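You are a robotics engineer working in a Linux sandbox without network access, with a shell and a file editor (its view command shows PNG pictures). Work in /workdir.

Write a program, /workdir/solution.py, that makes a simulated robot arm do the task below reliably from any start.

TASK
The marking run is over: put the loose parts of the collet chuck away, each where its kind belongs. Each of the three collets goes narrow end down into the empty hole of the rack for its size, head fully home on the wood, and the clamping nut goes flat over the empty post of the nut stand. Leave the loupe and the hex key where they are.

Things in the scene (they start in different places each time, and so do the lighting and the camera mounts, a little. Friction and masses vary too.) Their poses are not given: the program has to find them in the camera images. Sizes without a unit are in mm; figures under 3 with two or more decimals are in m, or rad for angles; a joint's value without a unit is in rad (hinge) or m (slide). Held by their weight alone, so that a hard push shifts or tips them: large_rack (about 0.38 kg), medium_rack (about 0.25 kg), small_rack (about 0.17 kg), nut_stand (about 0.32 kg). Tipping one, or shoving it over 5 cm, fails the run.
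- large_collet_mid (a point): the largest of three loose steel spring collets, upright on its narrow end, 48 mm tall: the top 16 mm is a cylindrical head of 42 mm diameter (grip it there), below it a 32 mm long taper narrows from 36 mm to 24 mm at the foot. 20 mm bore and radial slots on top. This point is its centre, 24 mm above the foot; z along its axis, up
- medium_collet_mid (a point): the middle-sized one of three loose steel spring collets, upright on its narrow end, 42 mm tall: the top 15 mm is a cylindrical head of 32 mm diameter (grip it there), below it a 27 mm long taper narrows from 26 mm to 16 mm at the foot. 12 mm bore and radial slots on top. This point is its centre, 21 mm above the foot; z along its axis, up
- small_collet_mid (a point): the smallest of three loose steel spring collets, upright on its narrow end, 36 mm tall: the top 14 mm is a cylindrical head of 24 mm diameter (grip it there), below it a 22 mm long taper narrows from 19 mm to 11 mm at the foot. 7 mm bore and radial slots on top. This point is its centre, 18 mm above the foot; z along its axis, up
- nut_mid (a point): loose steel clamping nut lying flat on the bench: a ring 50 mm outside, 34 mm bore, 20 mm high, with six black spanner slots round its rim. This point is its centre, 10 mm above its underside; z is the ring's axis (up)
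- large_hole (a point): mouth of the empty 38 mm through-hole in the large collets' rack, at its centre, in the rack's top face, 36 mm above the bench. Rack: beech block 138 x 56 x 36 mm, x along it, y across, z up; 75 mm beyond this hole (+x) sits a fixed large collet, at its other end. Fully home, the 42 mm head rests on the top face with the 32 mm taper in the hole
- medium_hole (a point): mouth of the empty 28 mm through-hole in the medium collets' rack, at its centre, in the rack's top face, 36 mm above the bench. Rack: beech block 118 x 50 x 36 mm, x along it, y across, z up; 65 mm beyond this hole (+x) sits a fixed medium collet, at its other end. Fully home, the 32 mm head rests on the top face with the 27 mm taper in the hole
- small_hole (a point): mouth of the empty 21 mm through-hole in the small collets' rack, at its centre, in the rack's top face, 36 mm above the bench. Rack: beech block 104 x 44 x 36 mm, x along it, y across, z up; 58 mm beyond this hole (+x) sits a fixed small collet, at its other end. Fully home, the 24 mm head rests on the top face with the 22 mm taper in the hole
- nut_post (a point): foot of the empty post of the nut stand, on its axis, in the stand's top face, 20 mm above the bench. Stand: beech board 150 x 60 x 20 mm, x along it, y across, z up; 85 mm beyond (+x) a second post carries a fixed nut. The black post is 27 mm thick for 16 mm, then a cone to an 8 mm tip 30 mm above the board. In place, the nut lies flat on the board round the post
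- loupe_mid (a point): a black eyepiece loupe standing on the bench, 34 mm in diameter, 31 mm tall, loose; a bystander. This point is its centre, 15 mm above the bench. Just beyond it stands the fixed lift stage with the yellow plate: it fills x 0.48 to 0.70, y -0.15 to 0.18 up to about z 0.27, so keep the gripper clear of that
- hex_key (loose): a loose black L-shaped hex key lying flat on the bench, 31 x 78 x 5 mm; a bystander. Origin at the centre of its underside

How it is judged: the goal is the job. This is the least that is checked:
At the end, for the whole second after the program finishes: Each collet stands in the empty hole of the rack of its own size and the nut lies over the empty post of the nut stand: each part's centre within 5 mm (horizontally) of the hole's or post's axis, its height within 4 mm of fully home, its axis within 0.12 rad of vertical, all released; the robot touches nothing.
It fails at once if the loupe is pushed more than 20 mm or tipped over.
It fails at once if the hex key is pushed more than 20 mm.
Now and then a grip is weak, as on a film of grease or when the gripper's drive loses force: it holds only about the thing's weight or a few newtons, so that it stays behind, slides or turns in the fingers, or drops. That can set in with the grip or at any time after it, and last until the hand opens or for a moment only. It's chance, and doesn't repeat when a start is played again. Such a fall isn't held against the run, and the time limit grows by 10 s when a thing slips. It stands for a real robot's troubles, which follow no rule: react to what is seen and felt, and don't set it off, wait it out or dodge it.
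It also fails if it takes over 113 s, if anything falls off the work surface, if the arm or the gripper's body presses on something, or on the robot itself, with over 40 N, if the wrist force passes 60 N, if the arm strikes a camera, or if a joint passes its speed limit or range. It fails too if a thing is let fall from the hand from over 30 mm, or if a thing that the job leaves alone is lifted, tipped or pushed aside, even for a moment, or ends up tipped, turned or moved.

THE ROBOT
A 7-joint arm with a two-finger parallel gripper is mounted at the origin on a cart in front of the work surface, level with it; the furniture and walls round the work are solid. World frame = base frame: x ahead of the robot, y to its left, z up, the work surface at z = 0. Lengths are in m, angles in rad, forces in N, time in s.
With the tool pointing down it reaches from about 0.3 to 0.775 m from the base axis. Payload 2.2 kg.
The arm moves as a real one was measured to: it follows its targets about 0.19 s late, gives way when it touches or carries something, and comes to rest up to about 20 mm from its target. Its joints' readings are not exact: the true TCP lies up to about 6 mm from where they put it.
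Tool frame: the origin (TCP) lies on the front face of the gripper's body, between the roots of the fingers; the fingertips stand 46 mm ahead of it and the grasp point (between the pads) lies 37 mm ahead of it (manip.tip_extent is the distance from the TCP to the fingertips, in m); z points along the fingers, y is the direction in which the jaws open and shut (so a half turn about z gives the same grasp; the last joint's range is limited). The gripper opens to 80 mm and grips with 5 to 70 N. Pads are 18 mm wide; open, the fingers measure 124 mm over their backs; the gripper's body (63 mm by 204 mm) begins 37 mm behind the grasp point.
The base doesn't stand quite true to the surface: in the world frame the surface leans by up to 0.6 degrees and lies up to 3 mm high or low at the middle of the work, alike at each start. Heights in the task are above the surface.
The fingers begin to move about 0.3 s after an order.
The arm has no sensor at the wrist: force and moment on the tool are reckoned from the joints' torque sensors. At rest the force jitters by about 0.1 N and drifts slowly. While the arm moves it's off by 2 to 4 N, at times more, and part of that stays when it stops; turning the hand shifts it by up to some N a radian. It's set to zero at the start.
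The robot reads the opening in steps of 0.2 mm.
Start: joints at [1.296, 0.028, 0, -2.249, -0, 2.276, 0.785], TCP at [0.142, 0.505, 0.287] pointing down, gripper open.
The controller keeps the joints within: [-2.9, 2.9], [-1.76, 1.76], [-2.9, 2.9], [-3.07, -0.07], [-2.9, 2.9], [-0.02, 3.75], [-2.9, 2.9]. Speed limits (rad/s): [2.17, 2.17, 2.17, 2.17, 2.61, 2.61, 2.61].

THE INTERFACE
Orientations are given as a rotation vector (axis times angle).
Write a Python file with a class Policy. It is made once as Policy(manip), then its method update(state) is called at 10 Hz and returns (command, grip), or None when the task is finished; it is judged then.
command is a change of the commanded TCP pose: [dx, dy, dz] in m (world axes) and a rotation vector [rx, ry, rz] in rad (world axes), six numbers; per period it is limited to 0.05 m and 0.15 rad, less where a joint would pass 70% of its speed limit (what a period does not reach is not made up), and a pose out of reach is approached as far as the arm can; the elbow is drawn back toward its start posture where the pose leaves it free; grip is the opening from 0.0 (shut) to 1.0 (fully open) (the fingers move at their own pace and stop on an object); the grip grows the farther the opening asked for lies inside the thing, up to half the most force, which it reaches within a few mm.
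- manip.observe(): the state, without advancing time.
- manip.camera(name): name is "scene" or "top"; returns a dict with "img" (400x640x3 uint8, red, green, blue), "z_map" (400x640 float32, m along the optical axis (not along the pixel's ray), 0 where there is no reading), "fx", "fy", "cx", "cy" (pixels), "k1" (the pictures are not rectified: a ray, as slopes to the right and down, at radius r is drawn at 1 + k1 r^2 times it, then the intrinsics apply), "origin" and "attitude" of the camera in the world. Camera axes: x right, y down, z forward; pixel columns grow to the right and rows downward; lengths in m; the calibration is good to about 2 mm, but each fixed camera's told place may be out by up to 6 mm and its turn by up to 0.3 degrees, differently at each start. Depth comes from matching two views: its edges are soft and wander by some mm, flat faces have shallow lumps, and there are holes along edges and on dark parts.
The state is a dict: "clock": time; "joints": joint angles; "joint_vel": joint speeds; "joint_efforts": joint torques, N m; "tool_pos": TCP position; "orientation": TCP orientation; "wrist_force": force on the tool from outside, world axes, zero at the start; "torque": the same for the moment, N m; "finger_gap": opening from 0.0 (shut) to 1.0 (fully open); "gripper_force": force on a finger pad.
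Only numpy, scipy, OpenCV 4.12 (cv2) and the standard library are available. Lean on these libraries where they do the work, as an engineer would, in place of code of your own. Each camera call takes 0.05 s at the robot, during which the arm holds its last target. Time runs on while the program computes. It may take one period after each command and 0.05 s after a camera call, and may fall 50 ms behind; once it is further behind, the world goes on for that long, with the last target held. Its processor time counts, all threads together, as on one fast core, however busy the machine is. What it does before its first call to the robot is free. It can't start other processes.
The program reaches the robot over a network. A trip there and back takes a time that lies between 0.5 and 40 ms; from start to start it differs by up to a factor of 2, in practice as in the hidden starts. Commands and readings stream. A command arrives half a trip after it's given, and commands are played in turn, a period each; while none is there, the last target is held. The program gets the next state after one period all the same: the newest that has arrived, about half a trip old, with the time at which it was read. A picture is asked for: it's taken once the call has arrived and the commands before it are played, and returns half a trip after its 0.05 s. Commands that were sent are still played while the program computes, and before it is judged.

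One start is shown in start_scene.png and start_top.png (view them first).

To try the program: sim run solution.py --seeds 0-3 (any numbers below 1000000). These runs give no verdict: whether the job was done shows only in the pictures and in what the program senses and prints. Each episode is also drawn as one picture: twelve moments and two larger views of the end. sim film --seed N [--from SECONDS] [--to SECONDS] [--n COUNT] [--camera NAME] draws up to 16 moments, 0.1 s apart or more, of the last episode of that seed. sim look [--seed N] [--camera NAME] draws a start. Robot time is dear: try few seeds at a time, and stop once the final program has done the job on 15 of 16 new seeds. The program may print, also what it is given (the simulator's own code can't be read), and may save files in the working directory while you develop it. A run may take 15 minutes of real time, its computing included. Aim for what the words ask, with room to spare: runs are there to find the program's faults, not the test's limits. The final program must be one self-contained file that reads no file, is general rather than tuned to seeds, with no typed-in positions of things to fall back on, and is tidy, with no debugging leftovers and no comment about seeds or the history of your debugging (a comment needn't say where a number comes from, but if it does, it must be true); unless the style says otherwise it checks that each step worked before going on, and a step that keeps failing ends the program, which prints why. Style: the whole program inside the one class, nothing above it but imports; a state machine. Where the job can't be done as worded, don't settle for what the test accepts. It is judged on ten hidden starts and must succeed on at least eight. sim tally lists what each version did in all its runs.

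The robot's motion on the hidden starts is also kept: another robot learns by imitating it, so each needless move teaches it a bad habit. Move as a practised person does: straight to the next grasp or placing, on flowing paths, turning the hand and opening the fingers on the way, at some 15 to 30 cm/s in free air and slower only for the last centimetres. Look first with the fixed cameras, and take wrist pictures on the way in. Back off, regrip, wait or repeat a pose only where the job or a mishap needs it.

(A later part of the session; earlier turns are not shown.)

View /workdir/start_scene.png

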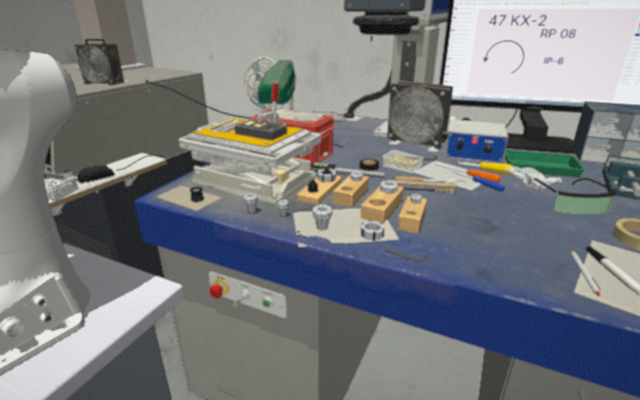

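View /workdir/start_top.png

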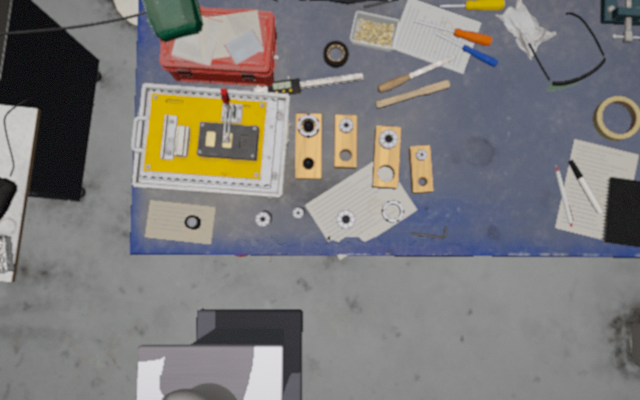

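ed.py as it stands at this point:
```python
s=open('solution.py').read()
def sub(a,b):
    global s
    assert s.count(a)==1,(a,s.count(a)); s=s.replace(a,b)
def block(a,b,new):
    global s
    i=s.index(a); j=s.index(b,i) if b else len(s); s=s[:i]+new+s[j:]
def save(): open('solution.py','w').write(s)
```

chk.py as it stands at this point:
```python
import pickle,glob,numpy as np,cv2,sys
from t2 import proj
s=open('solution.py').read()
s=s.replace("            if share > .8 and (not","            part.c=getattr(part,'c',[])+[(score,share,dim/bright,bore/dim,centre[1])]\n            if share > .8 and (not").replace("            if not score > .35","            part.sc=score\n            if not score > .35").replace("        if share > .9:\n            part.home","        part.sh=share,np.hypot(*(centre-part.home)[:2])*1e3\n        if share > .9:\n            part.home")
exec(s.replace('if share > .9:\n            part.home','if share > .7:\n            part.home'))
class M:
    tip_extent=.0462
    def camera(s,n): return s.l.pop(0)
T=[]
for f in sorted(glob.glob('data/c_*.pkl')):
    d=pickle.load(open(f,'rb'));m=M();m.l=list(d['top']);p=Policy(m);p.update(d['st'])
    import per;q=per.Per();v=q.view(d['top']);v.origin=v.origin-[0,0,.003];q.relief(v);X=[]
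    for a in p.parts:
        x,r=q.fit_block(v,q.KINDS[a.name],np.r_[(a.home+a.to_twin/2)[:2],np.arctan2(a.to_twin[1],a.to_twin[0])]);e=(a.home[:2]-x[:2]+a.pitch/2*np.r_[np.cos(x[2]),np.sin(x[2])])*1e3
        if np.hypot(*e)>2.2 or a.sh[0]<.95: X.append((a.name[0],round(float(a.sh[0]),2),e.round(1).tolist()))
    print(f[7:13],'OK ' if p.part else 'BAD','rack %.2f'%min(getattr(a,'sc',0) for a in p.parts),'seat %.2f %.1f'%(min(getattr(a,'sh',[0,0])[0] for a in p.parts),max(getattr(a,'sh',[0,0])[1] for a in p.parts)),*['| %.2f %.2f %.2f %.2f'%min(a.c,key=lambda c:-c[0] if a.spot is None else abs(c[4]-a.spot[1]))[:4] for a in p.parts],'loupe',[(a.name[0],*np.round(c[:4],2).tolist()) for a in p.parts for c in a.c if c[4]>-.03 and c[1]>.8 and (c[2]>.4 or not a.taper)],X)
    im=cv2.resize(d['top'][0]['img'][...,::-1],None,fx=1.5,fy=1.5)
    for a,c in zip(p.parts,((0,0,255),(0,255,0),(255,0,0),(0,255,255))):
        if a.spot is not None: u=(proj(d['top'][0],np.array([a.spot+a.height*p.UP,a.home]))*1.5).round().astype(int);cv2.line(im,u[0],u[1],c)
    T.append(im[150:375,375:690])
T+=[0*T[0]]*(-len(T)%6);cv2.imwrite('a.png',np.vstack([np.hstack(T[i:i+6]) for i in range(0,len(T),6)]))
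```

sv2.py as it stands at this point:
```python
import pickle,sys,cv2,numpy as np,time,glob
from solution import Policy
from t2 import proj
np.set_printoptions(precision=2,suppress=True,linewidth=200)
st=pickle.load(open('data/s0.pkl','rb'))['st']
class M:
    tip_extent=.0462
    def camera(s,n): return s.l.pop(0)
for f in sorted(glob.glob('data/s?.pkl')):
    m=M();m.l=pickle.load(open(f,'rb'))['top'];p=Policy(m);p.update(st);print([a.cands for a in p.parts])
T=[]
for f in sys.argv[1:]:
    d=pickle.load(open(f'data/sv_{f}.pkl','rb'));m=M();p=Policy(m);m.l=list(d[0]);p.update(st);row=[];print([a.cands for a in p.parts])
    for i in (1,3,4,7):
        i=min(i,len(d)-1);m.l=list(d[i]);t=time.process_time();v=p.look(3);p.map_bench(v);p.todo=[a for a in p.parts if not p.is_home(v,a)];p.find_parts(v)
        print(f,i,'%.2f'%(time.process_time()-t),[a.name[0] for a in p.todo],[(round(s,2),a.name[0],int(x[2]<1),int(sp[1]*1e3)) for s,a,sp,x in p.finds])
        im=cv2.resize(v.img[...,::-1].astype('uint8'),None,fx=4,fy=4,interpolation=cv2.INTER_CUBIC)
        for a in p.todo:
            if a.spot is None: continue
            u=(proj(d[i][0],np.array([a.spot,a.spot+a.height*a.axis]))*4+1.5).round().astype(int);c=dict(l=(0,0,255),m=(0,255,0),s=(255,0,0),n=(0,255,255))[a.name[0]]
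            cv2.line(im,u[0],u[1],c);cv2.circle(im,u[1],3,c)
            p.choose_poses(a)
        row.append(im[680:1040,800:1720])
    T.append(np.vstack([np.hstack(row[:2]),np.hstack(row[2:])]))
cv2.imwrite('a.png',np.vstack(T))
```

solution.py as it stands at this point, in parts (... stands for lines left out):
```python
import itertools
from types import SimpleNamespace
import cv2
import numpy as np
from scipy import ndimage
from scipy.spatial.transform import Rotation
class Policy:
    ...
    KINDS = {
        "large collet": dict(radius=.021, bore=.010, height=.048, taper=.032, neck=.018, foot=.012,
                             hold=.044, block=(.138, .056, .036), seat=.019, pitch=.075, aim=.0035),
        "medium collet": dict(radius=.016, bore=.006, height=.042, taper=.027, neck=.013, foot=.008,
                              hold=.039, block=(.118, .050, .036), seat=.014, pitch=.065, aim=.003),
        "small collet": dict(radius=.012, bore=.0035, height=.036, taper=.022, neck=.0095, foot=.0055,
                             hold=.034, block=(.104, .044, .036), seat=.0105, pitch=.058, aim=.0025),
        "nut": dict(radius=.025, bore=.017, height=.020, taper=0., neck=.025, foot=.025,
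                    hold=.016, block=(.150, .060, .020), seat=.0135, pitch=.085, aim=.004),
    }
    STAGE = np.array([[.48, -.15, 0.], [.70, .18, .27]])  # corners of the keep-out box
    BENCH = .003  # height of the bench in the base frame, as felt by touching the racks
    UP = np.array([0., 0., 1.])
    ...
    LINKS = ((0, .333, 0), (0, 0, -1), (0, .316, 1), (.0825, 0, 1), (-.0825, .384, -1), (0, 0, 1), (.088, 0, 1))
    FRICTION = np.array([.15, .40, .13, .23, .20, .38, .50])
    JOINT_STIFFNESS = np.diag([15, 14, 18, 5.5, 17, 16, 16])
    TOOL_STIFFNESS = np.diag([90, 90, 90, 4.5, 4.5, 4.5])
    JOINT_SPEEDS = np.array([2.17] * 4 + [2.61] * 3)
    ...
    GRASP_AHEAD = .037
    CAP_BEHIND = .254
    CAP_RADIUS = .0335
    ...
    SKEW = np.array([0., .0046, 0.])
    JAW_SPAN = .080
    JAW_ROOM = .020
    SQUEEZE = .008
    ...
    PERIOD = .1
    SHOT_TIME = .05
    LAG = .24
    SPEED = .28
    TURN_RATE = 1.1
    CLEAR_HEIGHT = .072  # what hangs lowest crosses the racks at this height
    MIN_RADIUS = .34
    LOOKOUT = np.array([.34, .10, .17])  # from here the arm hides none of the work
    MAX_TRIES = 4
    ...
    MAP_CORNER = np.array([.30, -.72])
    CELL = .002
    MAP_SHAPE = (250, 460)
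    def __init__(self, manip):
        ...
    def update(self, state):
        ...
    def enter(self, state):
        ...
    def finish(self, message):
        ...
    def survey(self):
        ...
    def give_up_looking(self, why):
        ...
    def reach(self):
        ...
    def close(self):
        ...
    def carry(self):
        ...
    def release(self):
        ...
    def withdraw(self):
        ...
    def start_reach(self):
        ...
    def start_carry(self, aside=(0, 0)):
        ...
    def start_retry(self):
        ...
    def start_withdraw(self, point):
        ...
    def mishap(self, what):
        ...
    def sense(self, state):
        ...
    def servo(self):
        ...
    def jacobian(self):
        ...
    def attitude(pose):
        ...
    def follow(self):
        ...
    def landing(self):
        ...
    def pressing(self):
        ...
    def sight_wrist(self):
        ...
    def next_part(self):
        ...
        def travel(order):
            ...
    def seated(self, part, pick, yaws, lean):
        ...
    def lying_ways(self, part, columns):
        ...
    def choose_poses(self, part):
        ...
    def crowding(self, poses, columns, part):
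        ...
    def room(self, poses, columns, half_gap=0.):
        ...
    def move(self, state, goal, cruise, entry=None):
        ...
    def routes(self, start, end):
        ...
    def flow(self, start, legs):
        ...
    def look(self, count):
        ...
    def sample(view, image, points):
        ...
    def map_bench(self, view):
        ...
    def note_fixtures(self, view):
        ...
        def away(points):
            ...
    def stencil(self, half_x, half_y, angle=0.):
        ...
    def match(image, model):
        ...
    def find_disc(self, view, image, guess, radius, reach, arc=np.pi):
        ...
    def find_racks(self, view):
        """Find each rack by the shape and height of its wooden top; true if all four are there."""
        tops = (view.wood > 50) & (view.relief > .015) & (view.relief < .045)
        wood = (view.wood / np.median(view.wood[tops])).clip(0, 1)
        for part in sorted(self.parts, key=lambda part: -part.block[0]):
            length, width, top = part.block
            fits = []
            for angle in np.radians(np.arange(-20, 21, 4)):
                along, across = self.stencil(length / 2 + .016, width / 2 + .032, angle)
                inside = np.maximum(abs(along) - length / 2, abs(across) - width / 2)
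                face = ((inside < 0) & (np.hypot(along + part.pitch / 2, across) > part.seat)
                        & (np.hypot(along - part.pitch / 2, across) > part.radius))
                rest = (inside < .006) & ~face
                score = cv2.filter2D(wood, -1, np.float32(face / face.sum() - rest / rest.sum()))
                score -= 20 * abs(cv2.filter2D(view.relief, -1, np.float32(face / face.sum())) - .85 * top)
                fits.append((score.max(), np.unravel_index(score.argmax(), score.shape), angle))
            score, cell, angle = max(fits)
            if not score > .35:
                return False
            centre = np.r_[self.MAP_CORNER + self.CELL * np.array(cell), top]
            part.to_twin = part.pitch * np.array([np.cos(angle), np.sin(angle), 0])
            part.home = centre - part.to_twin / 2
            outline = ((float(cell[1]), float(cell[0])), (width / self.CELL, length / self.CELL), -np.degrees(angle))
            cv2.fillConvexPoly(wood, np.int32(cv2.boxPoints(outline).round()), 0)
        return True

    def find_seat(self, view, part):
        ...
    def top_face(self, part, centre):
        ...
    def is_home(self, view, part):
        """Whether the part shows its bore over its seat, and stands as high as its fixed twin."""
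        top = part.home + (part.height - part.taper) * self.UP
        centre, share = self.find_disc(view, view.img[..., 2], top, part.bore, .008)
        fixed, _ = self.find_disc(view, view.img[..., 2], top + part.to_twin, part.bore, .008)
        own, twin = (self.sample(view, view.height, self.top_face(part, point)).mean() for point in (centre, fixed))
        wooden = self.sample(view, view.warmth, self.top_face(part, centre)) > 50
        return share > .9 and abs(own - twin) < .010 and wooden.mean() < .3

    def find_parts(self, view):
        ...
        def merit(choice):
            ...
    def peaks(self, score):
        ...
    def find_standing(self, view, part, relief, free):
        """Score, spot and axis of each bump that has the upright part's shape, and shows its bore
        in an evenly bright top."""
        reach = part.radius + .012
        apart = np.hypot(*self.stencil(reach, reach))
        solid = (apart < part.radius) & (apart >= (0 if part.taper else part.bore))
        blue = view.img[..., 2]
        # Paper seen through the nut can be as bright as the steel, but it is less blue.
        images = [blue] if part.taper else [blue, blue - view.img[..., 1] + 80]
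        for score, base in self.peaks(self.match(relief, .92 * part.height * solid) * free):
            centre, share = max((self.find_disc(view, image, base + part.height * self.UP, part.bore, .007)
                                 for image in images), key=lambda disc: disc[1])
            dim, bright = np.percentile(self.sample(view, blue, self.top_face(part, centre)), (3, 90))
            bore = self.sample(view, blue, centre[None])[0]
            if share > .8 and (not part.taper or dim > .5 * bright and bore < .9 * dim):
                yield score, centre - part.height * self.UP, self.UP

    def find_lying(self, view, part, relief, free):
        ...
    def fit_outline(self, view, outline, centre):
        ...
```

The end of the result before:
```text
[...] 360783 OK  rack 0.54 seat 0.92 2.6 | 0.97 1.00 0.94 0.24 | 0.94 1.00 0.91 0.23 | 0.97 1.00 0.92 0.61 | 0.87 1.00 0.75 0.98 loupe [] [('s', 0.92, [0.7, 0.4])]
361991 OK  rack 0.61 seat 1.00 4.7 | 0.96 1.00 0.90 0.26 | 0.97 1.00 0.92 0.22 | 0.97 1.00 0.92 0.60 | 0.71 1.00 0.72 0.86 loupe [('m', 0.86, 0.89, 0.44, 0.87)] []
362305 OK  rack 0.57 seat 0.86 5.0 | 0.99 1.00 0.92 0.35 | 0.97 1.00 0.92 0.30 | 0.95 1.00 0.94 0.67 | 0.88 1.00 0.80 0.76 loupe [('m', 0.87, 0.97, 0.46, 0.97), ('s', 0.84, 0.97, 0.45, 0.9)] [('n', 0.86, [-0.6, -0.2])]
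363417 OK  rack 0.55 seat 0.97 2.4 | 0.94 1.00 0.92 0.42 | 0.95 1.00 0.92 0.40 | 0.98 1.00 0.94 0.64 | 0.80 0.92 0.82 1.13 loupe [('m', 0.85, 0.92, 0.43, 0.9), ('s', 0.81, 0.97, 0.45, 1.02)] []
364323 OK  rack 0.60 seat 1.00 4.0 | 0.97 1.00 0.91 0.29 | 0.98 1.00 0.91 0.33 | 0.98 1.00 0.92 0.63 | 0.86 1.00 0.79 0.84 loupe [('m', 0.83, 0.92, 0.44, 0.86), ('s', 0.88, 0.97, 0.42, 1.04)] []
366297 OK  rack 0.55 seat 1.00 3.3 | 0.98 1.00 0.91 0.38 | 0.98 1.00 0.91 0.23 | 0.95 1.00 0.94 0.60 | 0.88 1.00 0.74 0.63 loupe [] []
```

```bash
cd /workdir; python3 - <<'E'
from ed import *
sub("dim > .5 * bright and bore < .9 * dim):\n                yield score,","dim > .56 * bright and bore < .85 * dim):\n                yield score - .3 * max(.85 - dim / bright, 0),")
sub("        if share > .9:\n            part.home","        if share > .7:\n            part.home")
sub("return share > .9 and abs","return share > .8 and abs")
sub("wood = (view.wood / np.median(view.wood[tops])).clip(0, 1)","wood = (1.35 * view.wood / np.median(view.wood[tops])).clip(0, 1)  # saturated, so shadows matter less")
save()
s=open('chk.py').read().replace('replace("        if share > .9:\\n','replace("        if share > .7:\\n');open('chk.py','w').write(s)
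s=open('sv2.py').read().replace(";print([a.cands for a in p.parts])","").replace(",[(round(s,2),a.name[0],int(x[2]<1),int(sp[1]*1e3)) for s,a,sp,x in p.finds]",",[None if a.spot is None else (int(a.spot[1]*1e3),int(a.axis[2]<1)) for a in p.todo]");open('sv2.py','w').write(s)
E
python3 chk.py | sed 's/|.*\] \[/ [/' ; cp a.png b.png; python3 sv2.py 361677 336286 344071
```

View /workdir/b.png

```text
326151 OK  rack 0.57 seat 0.94 4.4  [('m', 0.94, [0.4, -0.4])]
326213 OK  rack 0.57 seat 1.00 2.3  []
329347 OK  rack 0.51 seat 0.83 3.5  [('m', 0.83, [0.5, 0.1]), ('s', 0.94, [-0.2, 0.1])]
330461 OK  rack 0.60 seat 1.00 3.0  []
330755 OK  rack 0.59 seat 1.00 3.8  []
330935 OK  rack 0.52 seat 1.00 2.9  [('l', 1.0, [-1.7, 1.4])]
331156 OK  rack 0.62 seat 1.00 5.0  []
332911 OK  rack 0.58 seat 1.00 3.4  []
338751 OK  rack 0.63 seat 1.00 5.3  []
339263 OK  rack 0.58 seat 1.00 4.7  []
340867 OK  rack 0.63 seat 1.00 4.1  []
341666 OK  rack 0.57 seat 1.00 2.6  []
342892 OK  rack 0.58 seat 1.00 3.3  []
343182 OK  rack 0.51 seat 0.97 5.1  []
345126 OK  rack 0.60 seat 1.00 3.1  []
348316 OK  rack 0.59 seat 1.00 2.8  []
348815 OK  rack 0.60 seat 1.00 3.1  []
349193 OK  rack 0.51 seat 1.00 2.3  []
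352662 OK  rack 0.60 seat 1.00 3.8  []
353785 OK  rack 0.60 seat 1.00 4.1  []
354785 OK  rack 0.63 seat 1.00 2.1  []
358264 OK  rack 0.59 seat 0.92 3.2  [('s', 0.92, [-0.4, 0.5])]
358916 OK  rack 0.61 seat 1.00 3.6  []
359466 OK  rack 0.60 seat 1.00 4.0  []
360133 OK  rack 0.54 seat 1.00 3.5  []
360783 OK  rack 0.57 seat 1.00 2.7  []
361991 OK  rack 0.56 seat 1.00 4.2  []
362305 OK  rack 0.59 seat 0.86 5.0  [('n', 0.86, [-0.6, -0.2])]
363417 OK  rack 0.52 seat 0.97 4.2  []
364323 OK  rack 0.55 seat 1.00 4.0  []
366297 OK  rack 0.52 seat 1.00 2.7  []
361677 1 1.18 ['l', 'm', 's', 'n'] [(-218, 0), (-388, 0), (-286, 0), None]
361677 3 0.78 ['m', 's', 'n'] [(-388, 0), (-332, 1), None]
361677 4 0.78 ['m', 's', 'n'] [(-388, 0), (-332, 1), None]
361677 7 0.79 ['m', 's', 'n'] [(-372, 1), (-331, 1), None]
336286 1 1.09 ['l', 'm', 's', 'n'] [(-290, 0), (-406, 0), (-137, 1), (-215, 0)]
336286 3 1.40 ['l', 'm', 's', 'n'] [(-296, 1), (-406, 0), (-137, 1), None]
336286 4 1.31 ['l', 'm', 's', 'n'] [(-296, 1), (-345, 1), (-137, 1), None]
336286 7 1.52 ['l', 'm', 's', 'n'] [(-296, 1), (-332, 1), (-137, 1), (-117, 0)]
344071 1 1.26 ['l', 'm', 's', 'n'] [(-207, 0), (-401, 0), (-293, 0), (-124, 0)]
344071 3 1.29 ['l', 'm', 's'] [(-238, 1), (-401, 0), (-332, 1)]
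344071 4 1.30 ['l', 'm', 's'] [(-237, 1), (-401, 0), (-331, 1)]
344071 7 1.41 ['l', 'm', 's'] [(-237, 1), (-314, 1), (-331, 1)]
```

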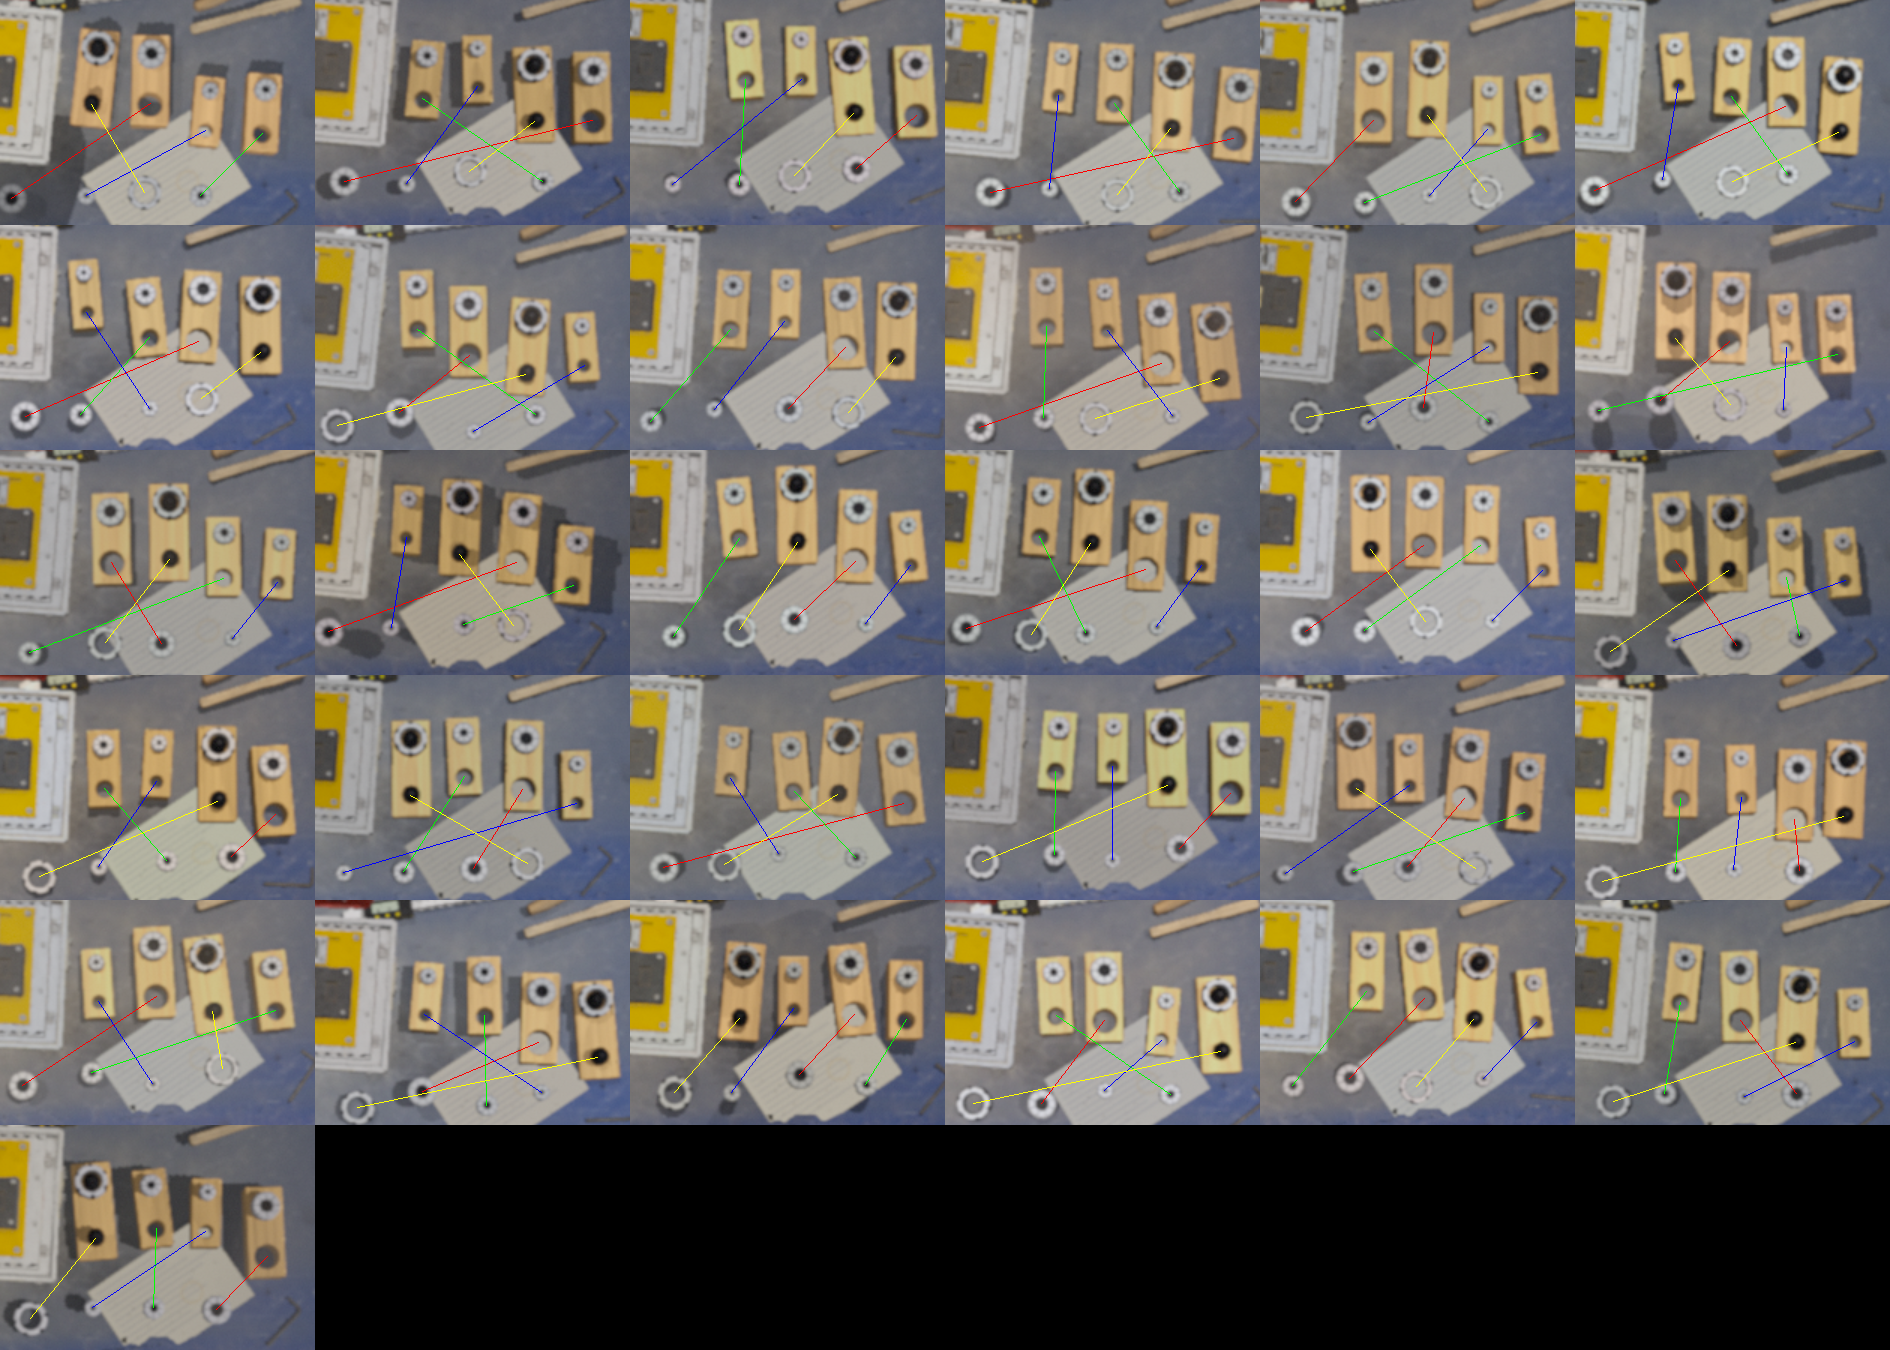

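```bash
cd /workdir; sed -i 's/if share > .8 and (not part.taper/if share > max(.8, 1.4 - score) and (not part.taper/' solution.py; awk 'length>120' solution.py; python3 sv2.py 336286 | tail -1; sim run solution.py --seeds 200-207 | grep -v 'printed\|drawn'
```

```text
336286 7 1.57 ['l', 'm', 's', 'n'] [(-296, 1), (-332, 1), (-137, 1), None]
seed 200: ran (34.72 s, 0.62 s of it while the program computed)
  peaks (forces smoothed over 0.04 s; joint_speed as a share of its limit): {'wrist_N': 3.29, 'joint_speed': 0.5}
    Done: all four parts are seen in their places.
seed 201: ran (35.39 s, 0.59 s of it while the program computed)
  peaks (forces smoothed over 0.04 s; joint_speed as a share of its limit): {'wrist_N': 3.46, 'joint_speed': 0.51}
    Done: all four parts are seen in their places.
seed 202: ran (35.38 s, 0.57 s of it while the program computed)
  peaks (forces smoothed over 0.04 s; joint_speed as a share of its limit): {'wrist_N': 2.72, 'joint_speed': 0.47}
    Done: all four parts are seen in their places.
seed 203: ran (36.13 s, 0.62 s of it while the program computed)
  peaks (forces smoothed over 0.04 s; joint_speed as a share of its limit): {'wrist_N': 3.98, 'joint_speed': 0.43}
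    Done: all four parts are seen in their places.
seed 204: ran (34.43 s, 0.6 s of it while the program computed)
  peaks (forces smoothed over 0.04 s; joint_speed as a share of its limit): {'wrist_N': 3.2, 'joint_speed': 0.47}
    Done: all four parts are seen in their places.
seed 205: ran (35.07 s, 0.57 s of it while the program computed)
  peaks (forces smoothed over 0.04 s; joint_speed as a share of its limit): {'wrist_N': 3.56, 'joint_speed': 0.44}
    Done: all four parts are seen in their places.
seed 206: ran (36.27 s, 0.57 s of it while the program computed)
  peaks (forces smoothed over 0.04 s; joint_speed as a share of its limit): {'wrist_N': 4.2, 'joint_speed': 0.46}
    Done: all four parts are seen in their places.
seed 207: ran (36.24 s, 0.57 s of it while the program computed)
  peaks (forces smoothed over 0.04 s; joint_speed as a share of its limit): {'wrist_N': 4.06, 'joint_speed': 0.43}
    Done: all four parts are seen in their places.
8 run
```

```bash
cd /workdir; sim run solution.py --seeds 208-215 | grep -v 'printed\|drawn'; sim tally | tail -8; python3 - <<'E'
import cv2,glob,numpy as np
T=[]
for s in range(200,216):
    im=cv2.imread(glob.glob(f'pics/film_*_{s}.png')[0]);T.append(np.hstack([im[780:980,140:490],cv2.resize(im[840:970,780:1040],(400,200),interpolation=cv2.INTER_CUBIC)]))
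cv2.imwrite('a.png',np.vstack([np.hstack(T[i:i+2]) for i in range(0,16,2)]))
E
```

View /workdir/a.png

```text
seed 208: ran (35.08 s, 0.63 s of it while the program computed)
  peaks (forces smoothed over 0.04 s; joint_speed as a share of its limit): {'wrist_N': 3.58, 'joint_speed': 0.44}
    Done: all four parts are seen in their places.
seed 209: ran (35.95 s, 0.62 s of it while the program computed)
  peaks (forces smoothed over 0.04 s; joint_speed as a share of its limit): {'wrist_N': 3.22, 'joint_speed': 0.42}
    Done: all four parts are seen in their places.
seed 210: ran (43.67 s, 1.19 s of it while the program computed)
  peaks (forces smoothed over 0.04 s; joint_speed as a share of its limit): {'wrist_N': 3.54, 'joint_speed': 0.46}
    small collet: it slipped from the fingers
    Done: all four parts are seen in their places.
seed 211: ran (34.36 s, 0.61 s of it while the program computed)
  peaks (forces smoothed over 0.04 s; joint_speed as a share of its limit): {'wrist_N': 5.18, 'joint_speed': 0.5}
    Done: all four parts are seen in their places.
seed 212: ran (35.56 s, 0.69 s of it while the program computed)
  peaks (forces smoothed over 0.04 s; joint_speed as a share of its limit): {'wrist_N': 3.27, 'joint_speed': 0.45}
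    Done: all four parts are seen in their places.
seed 213: ran (35.79 s, 0.6 s of it while the program computed)
  peaks (forces smoothed over 0.04 s; joint_speed as a share of its limit): {'wrist_N': 4.35, 'joint_speed': 0.43}
    Done: all four parts are seen in their places.
seed 214: ran (35.53 s, 0.62 s of it while the program computed)
  peaks (forces smoothed over 0.04 s; joint_speed as a share of its limit): {'wrist_N': 5.13, 'joint_speed': 0.48}
    Done: all four parts are seen in their places.
seed 215: ran (35.16 s, 0.55 s of it while the program computed)
  peaks (forces smoothed over 0.04 s; joint_speed as a share of its limit): {'wrist_N': 4.38, 'joint_speed': 0.44}
    Done: all four parts are seen in their places.
8 run
version 14, miss.py: 1 runs, on seeds 18; peak wrist force 12 N, highest fall 11 mm, largest shift of a thing to be left alone 0 mm
version 15, drop.py: 1 runs, on seeds 12; peak wrist force 7 N, highest fall 37 mm, largest shift of a thing to be left alone 0 mm
version 16, drop.py: 2 runs, on seeds 12,16; peak wrist force 6 N, highest fall 40 mm, largest shift of a thing to be left alone 0 mm
version 17, drop.py: 2 runs, on seeds 15-16; peak wrist force 4 N, highest fall 49 mm, largest shift of a thing to be left alone 0 mm
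version 18, drop.py: 3 runs, on seeds 14,16; peak wrist force 5 N, highest fall 49 mm, largest shift of a thing to be left alone 0 mm
version 19, solution.py: 8 runs, on seeds 100-107; peak wrist force 7 N, highest fall 0 mm, largest shift of a thing to be left alone 0 mm
version 20, cap.py: 31 runs, on seeds 20-49,106; peak wrist force 0 N, highest fall 0 mm, largest shift of a thing to be left alone 0 mm
version 21, solution.py as it stands: 16 runs, on seeds 200-215; peak wrist force 5 N, highest fall 0 mm, largest shift of a thing to be left alone 0 mm
```

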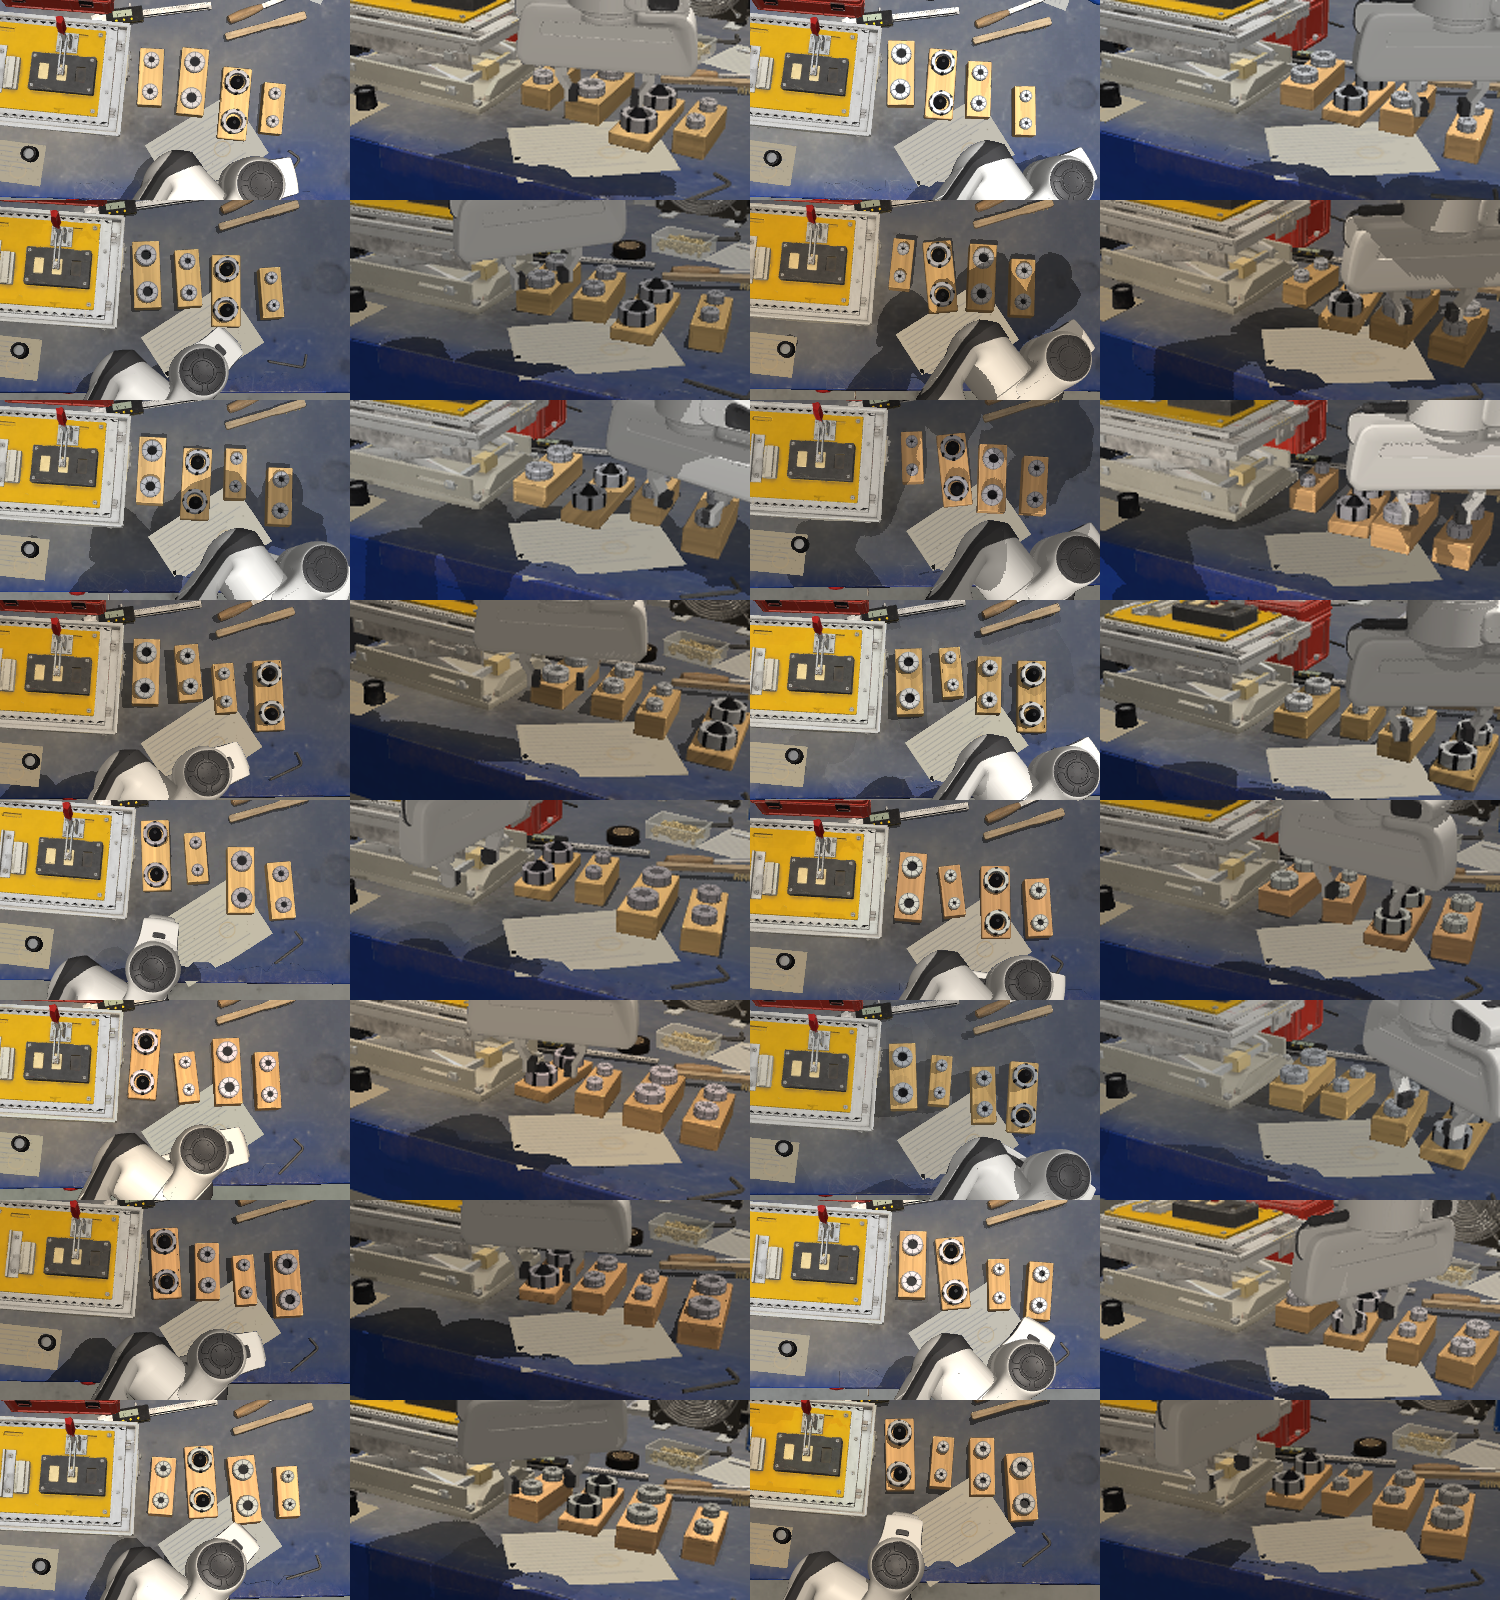

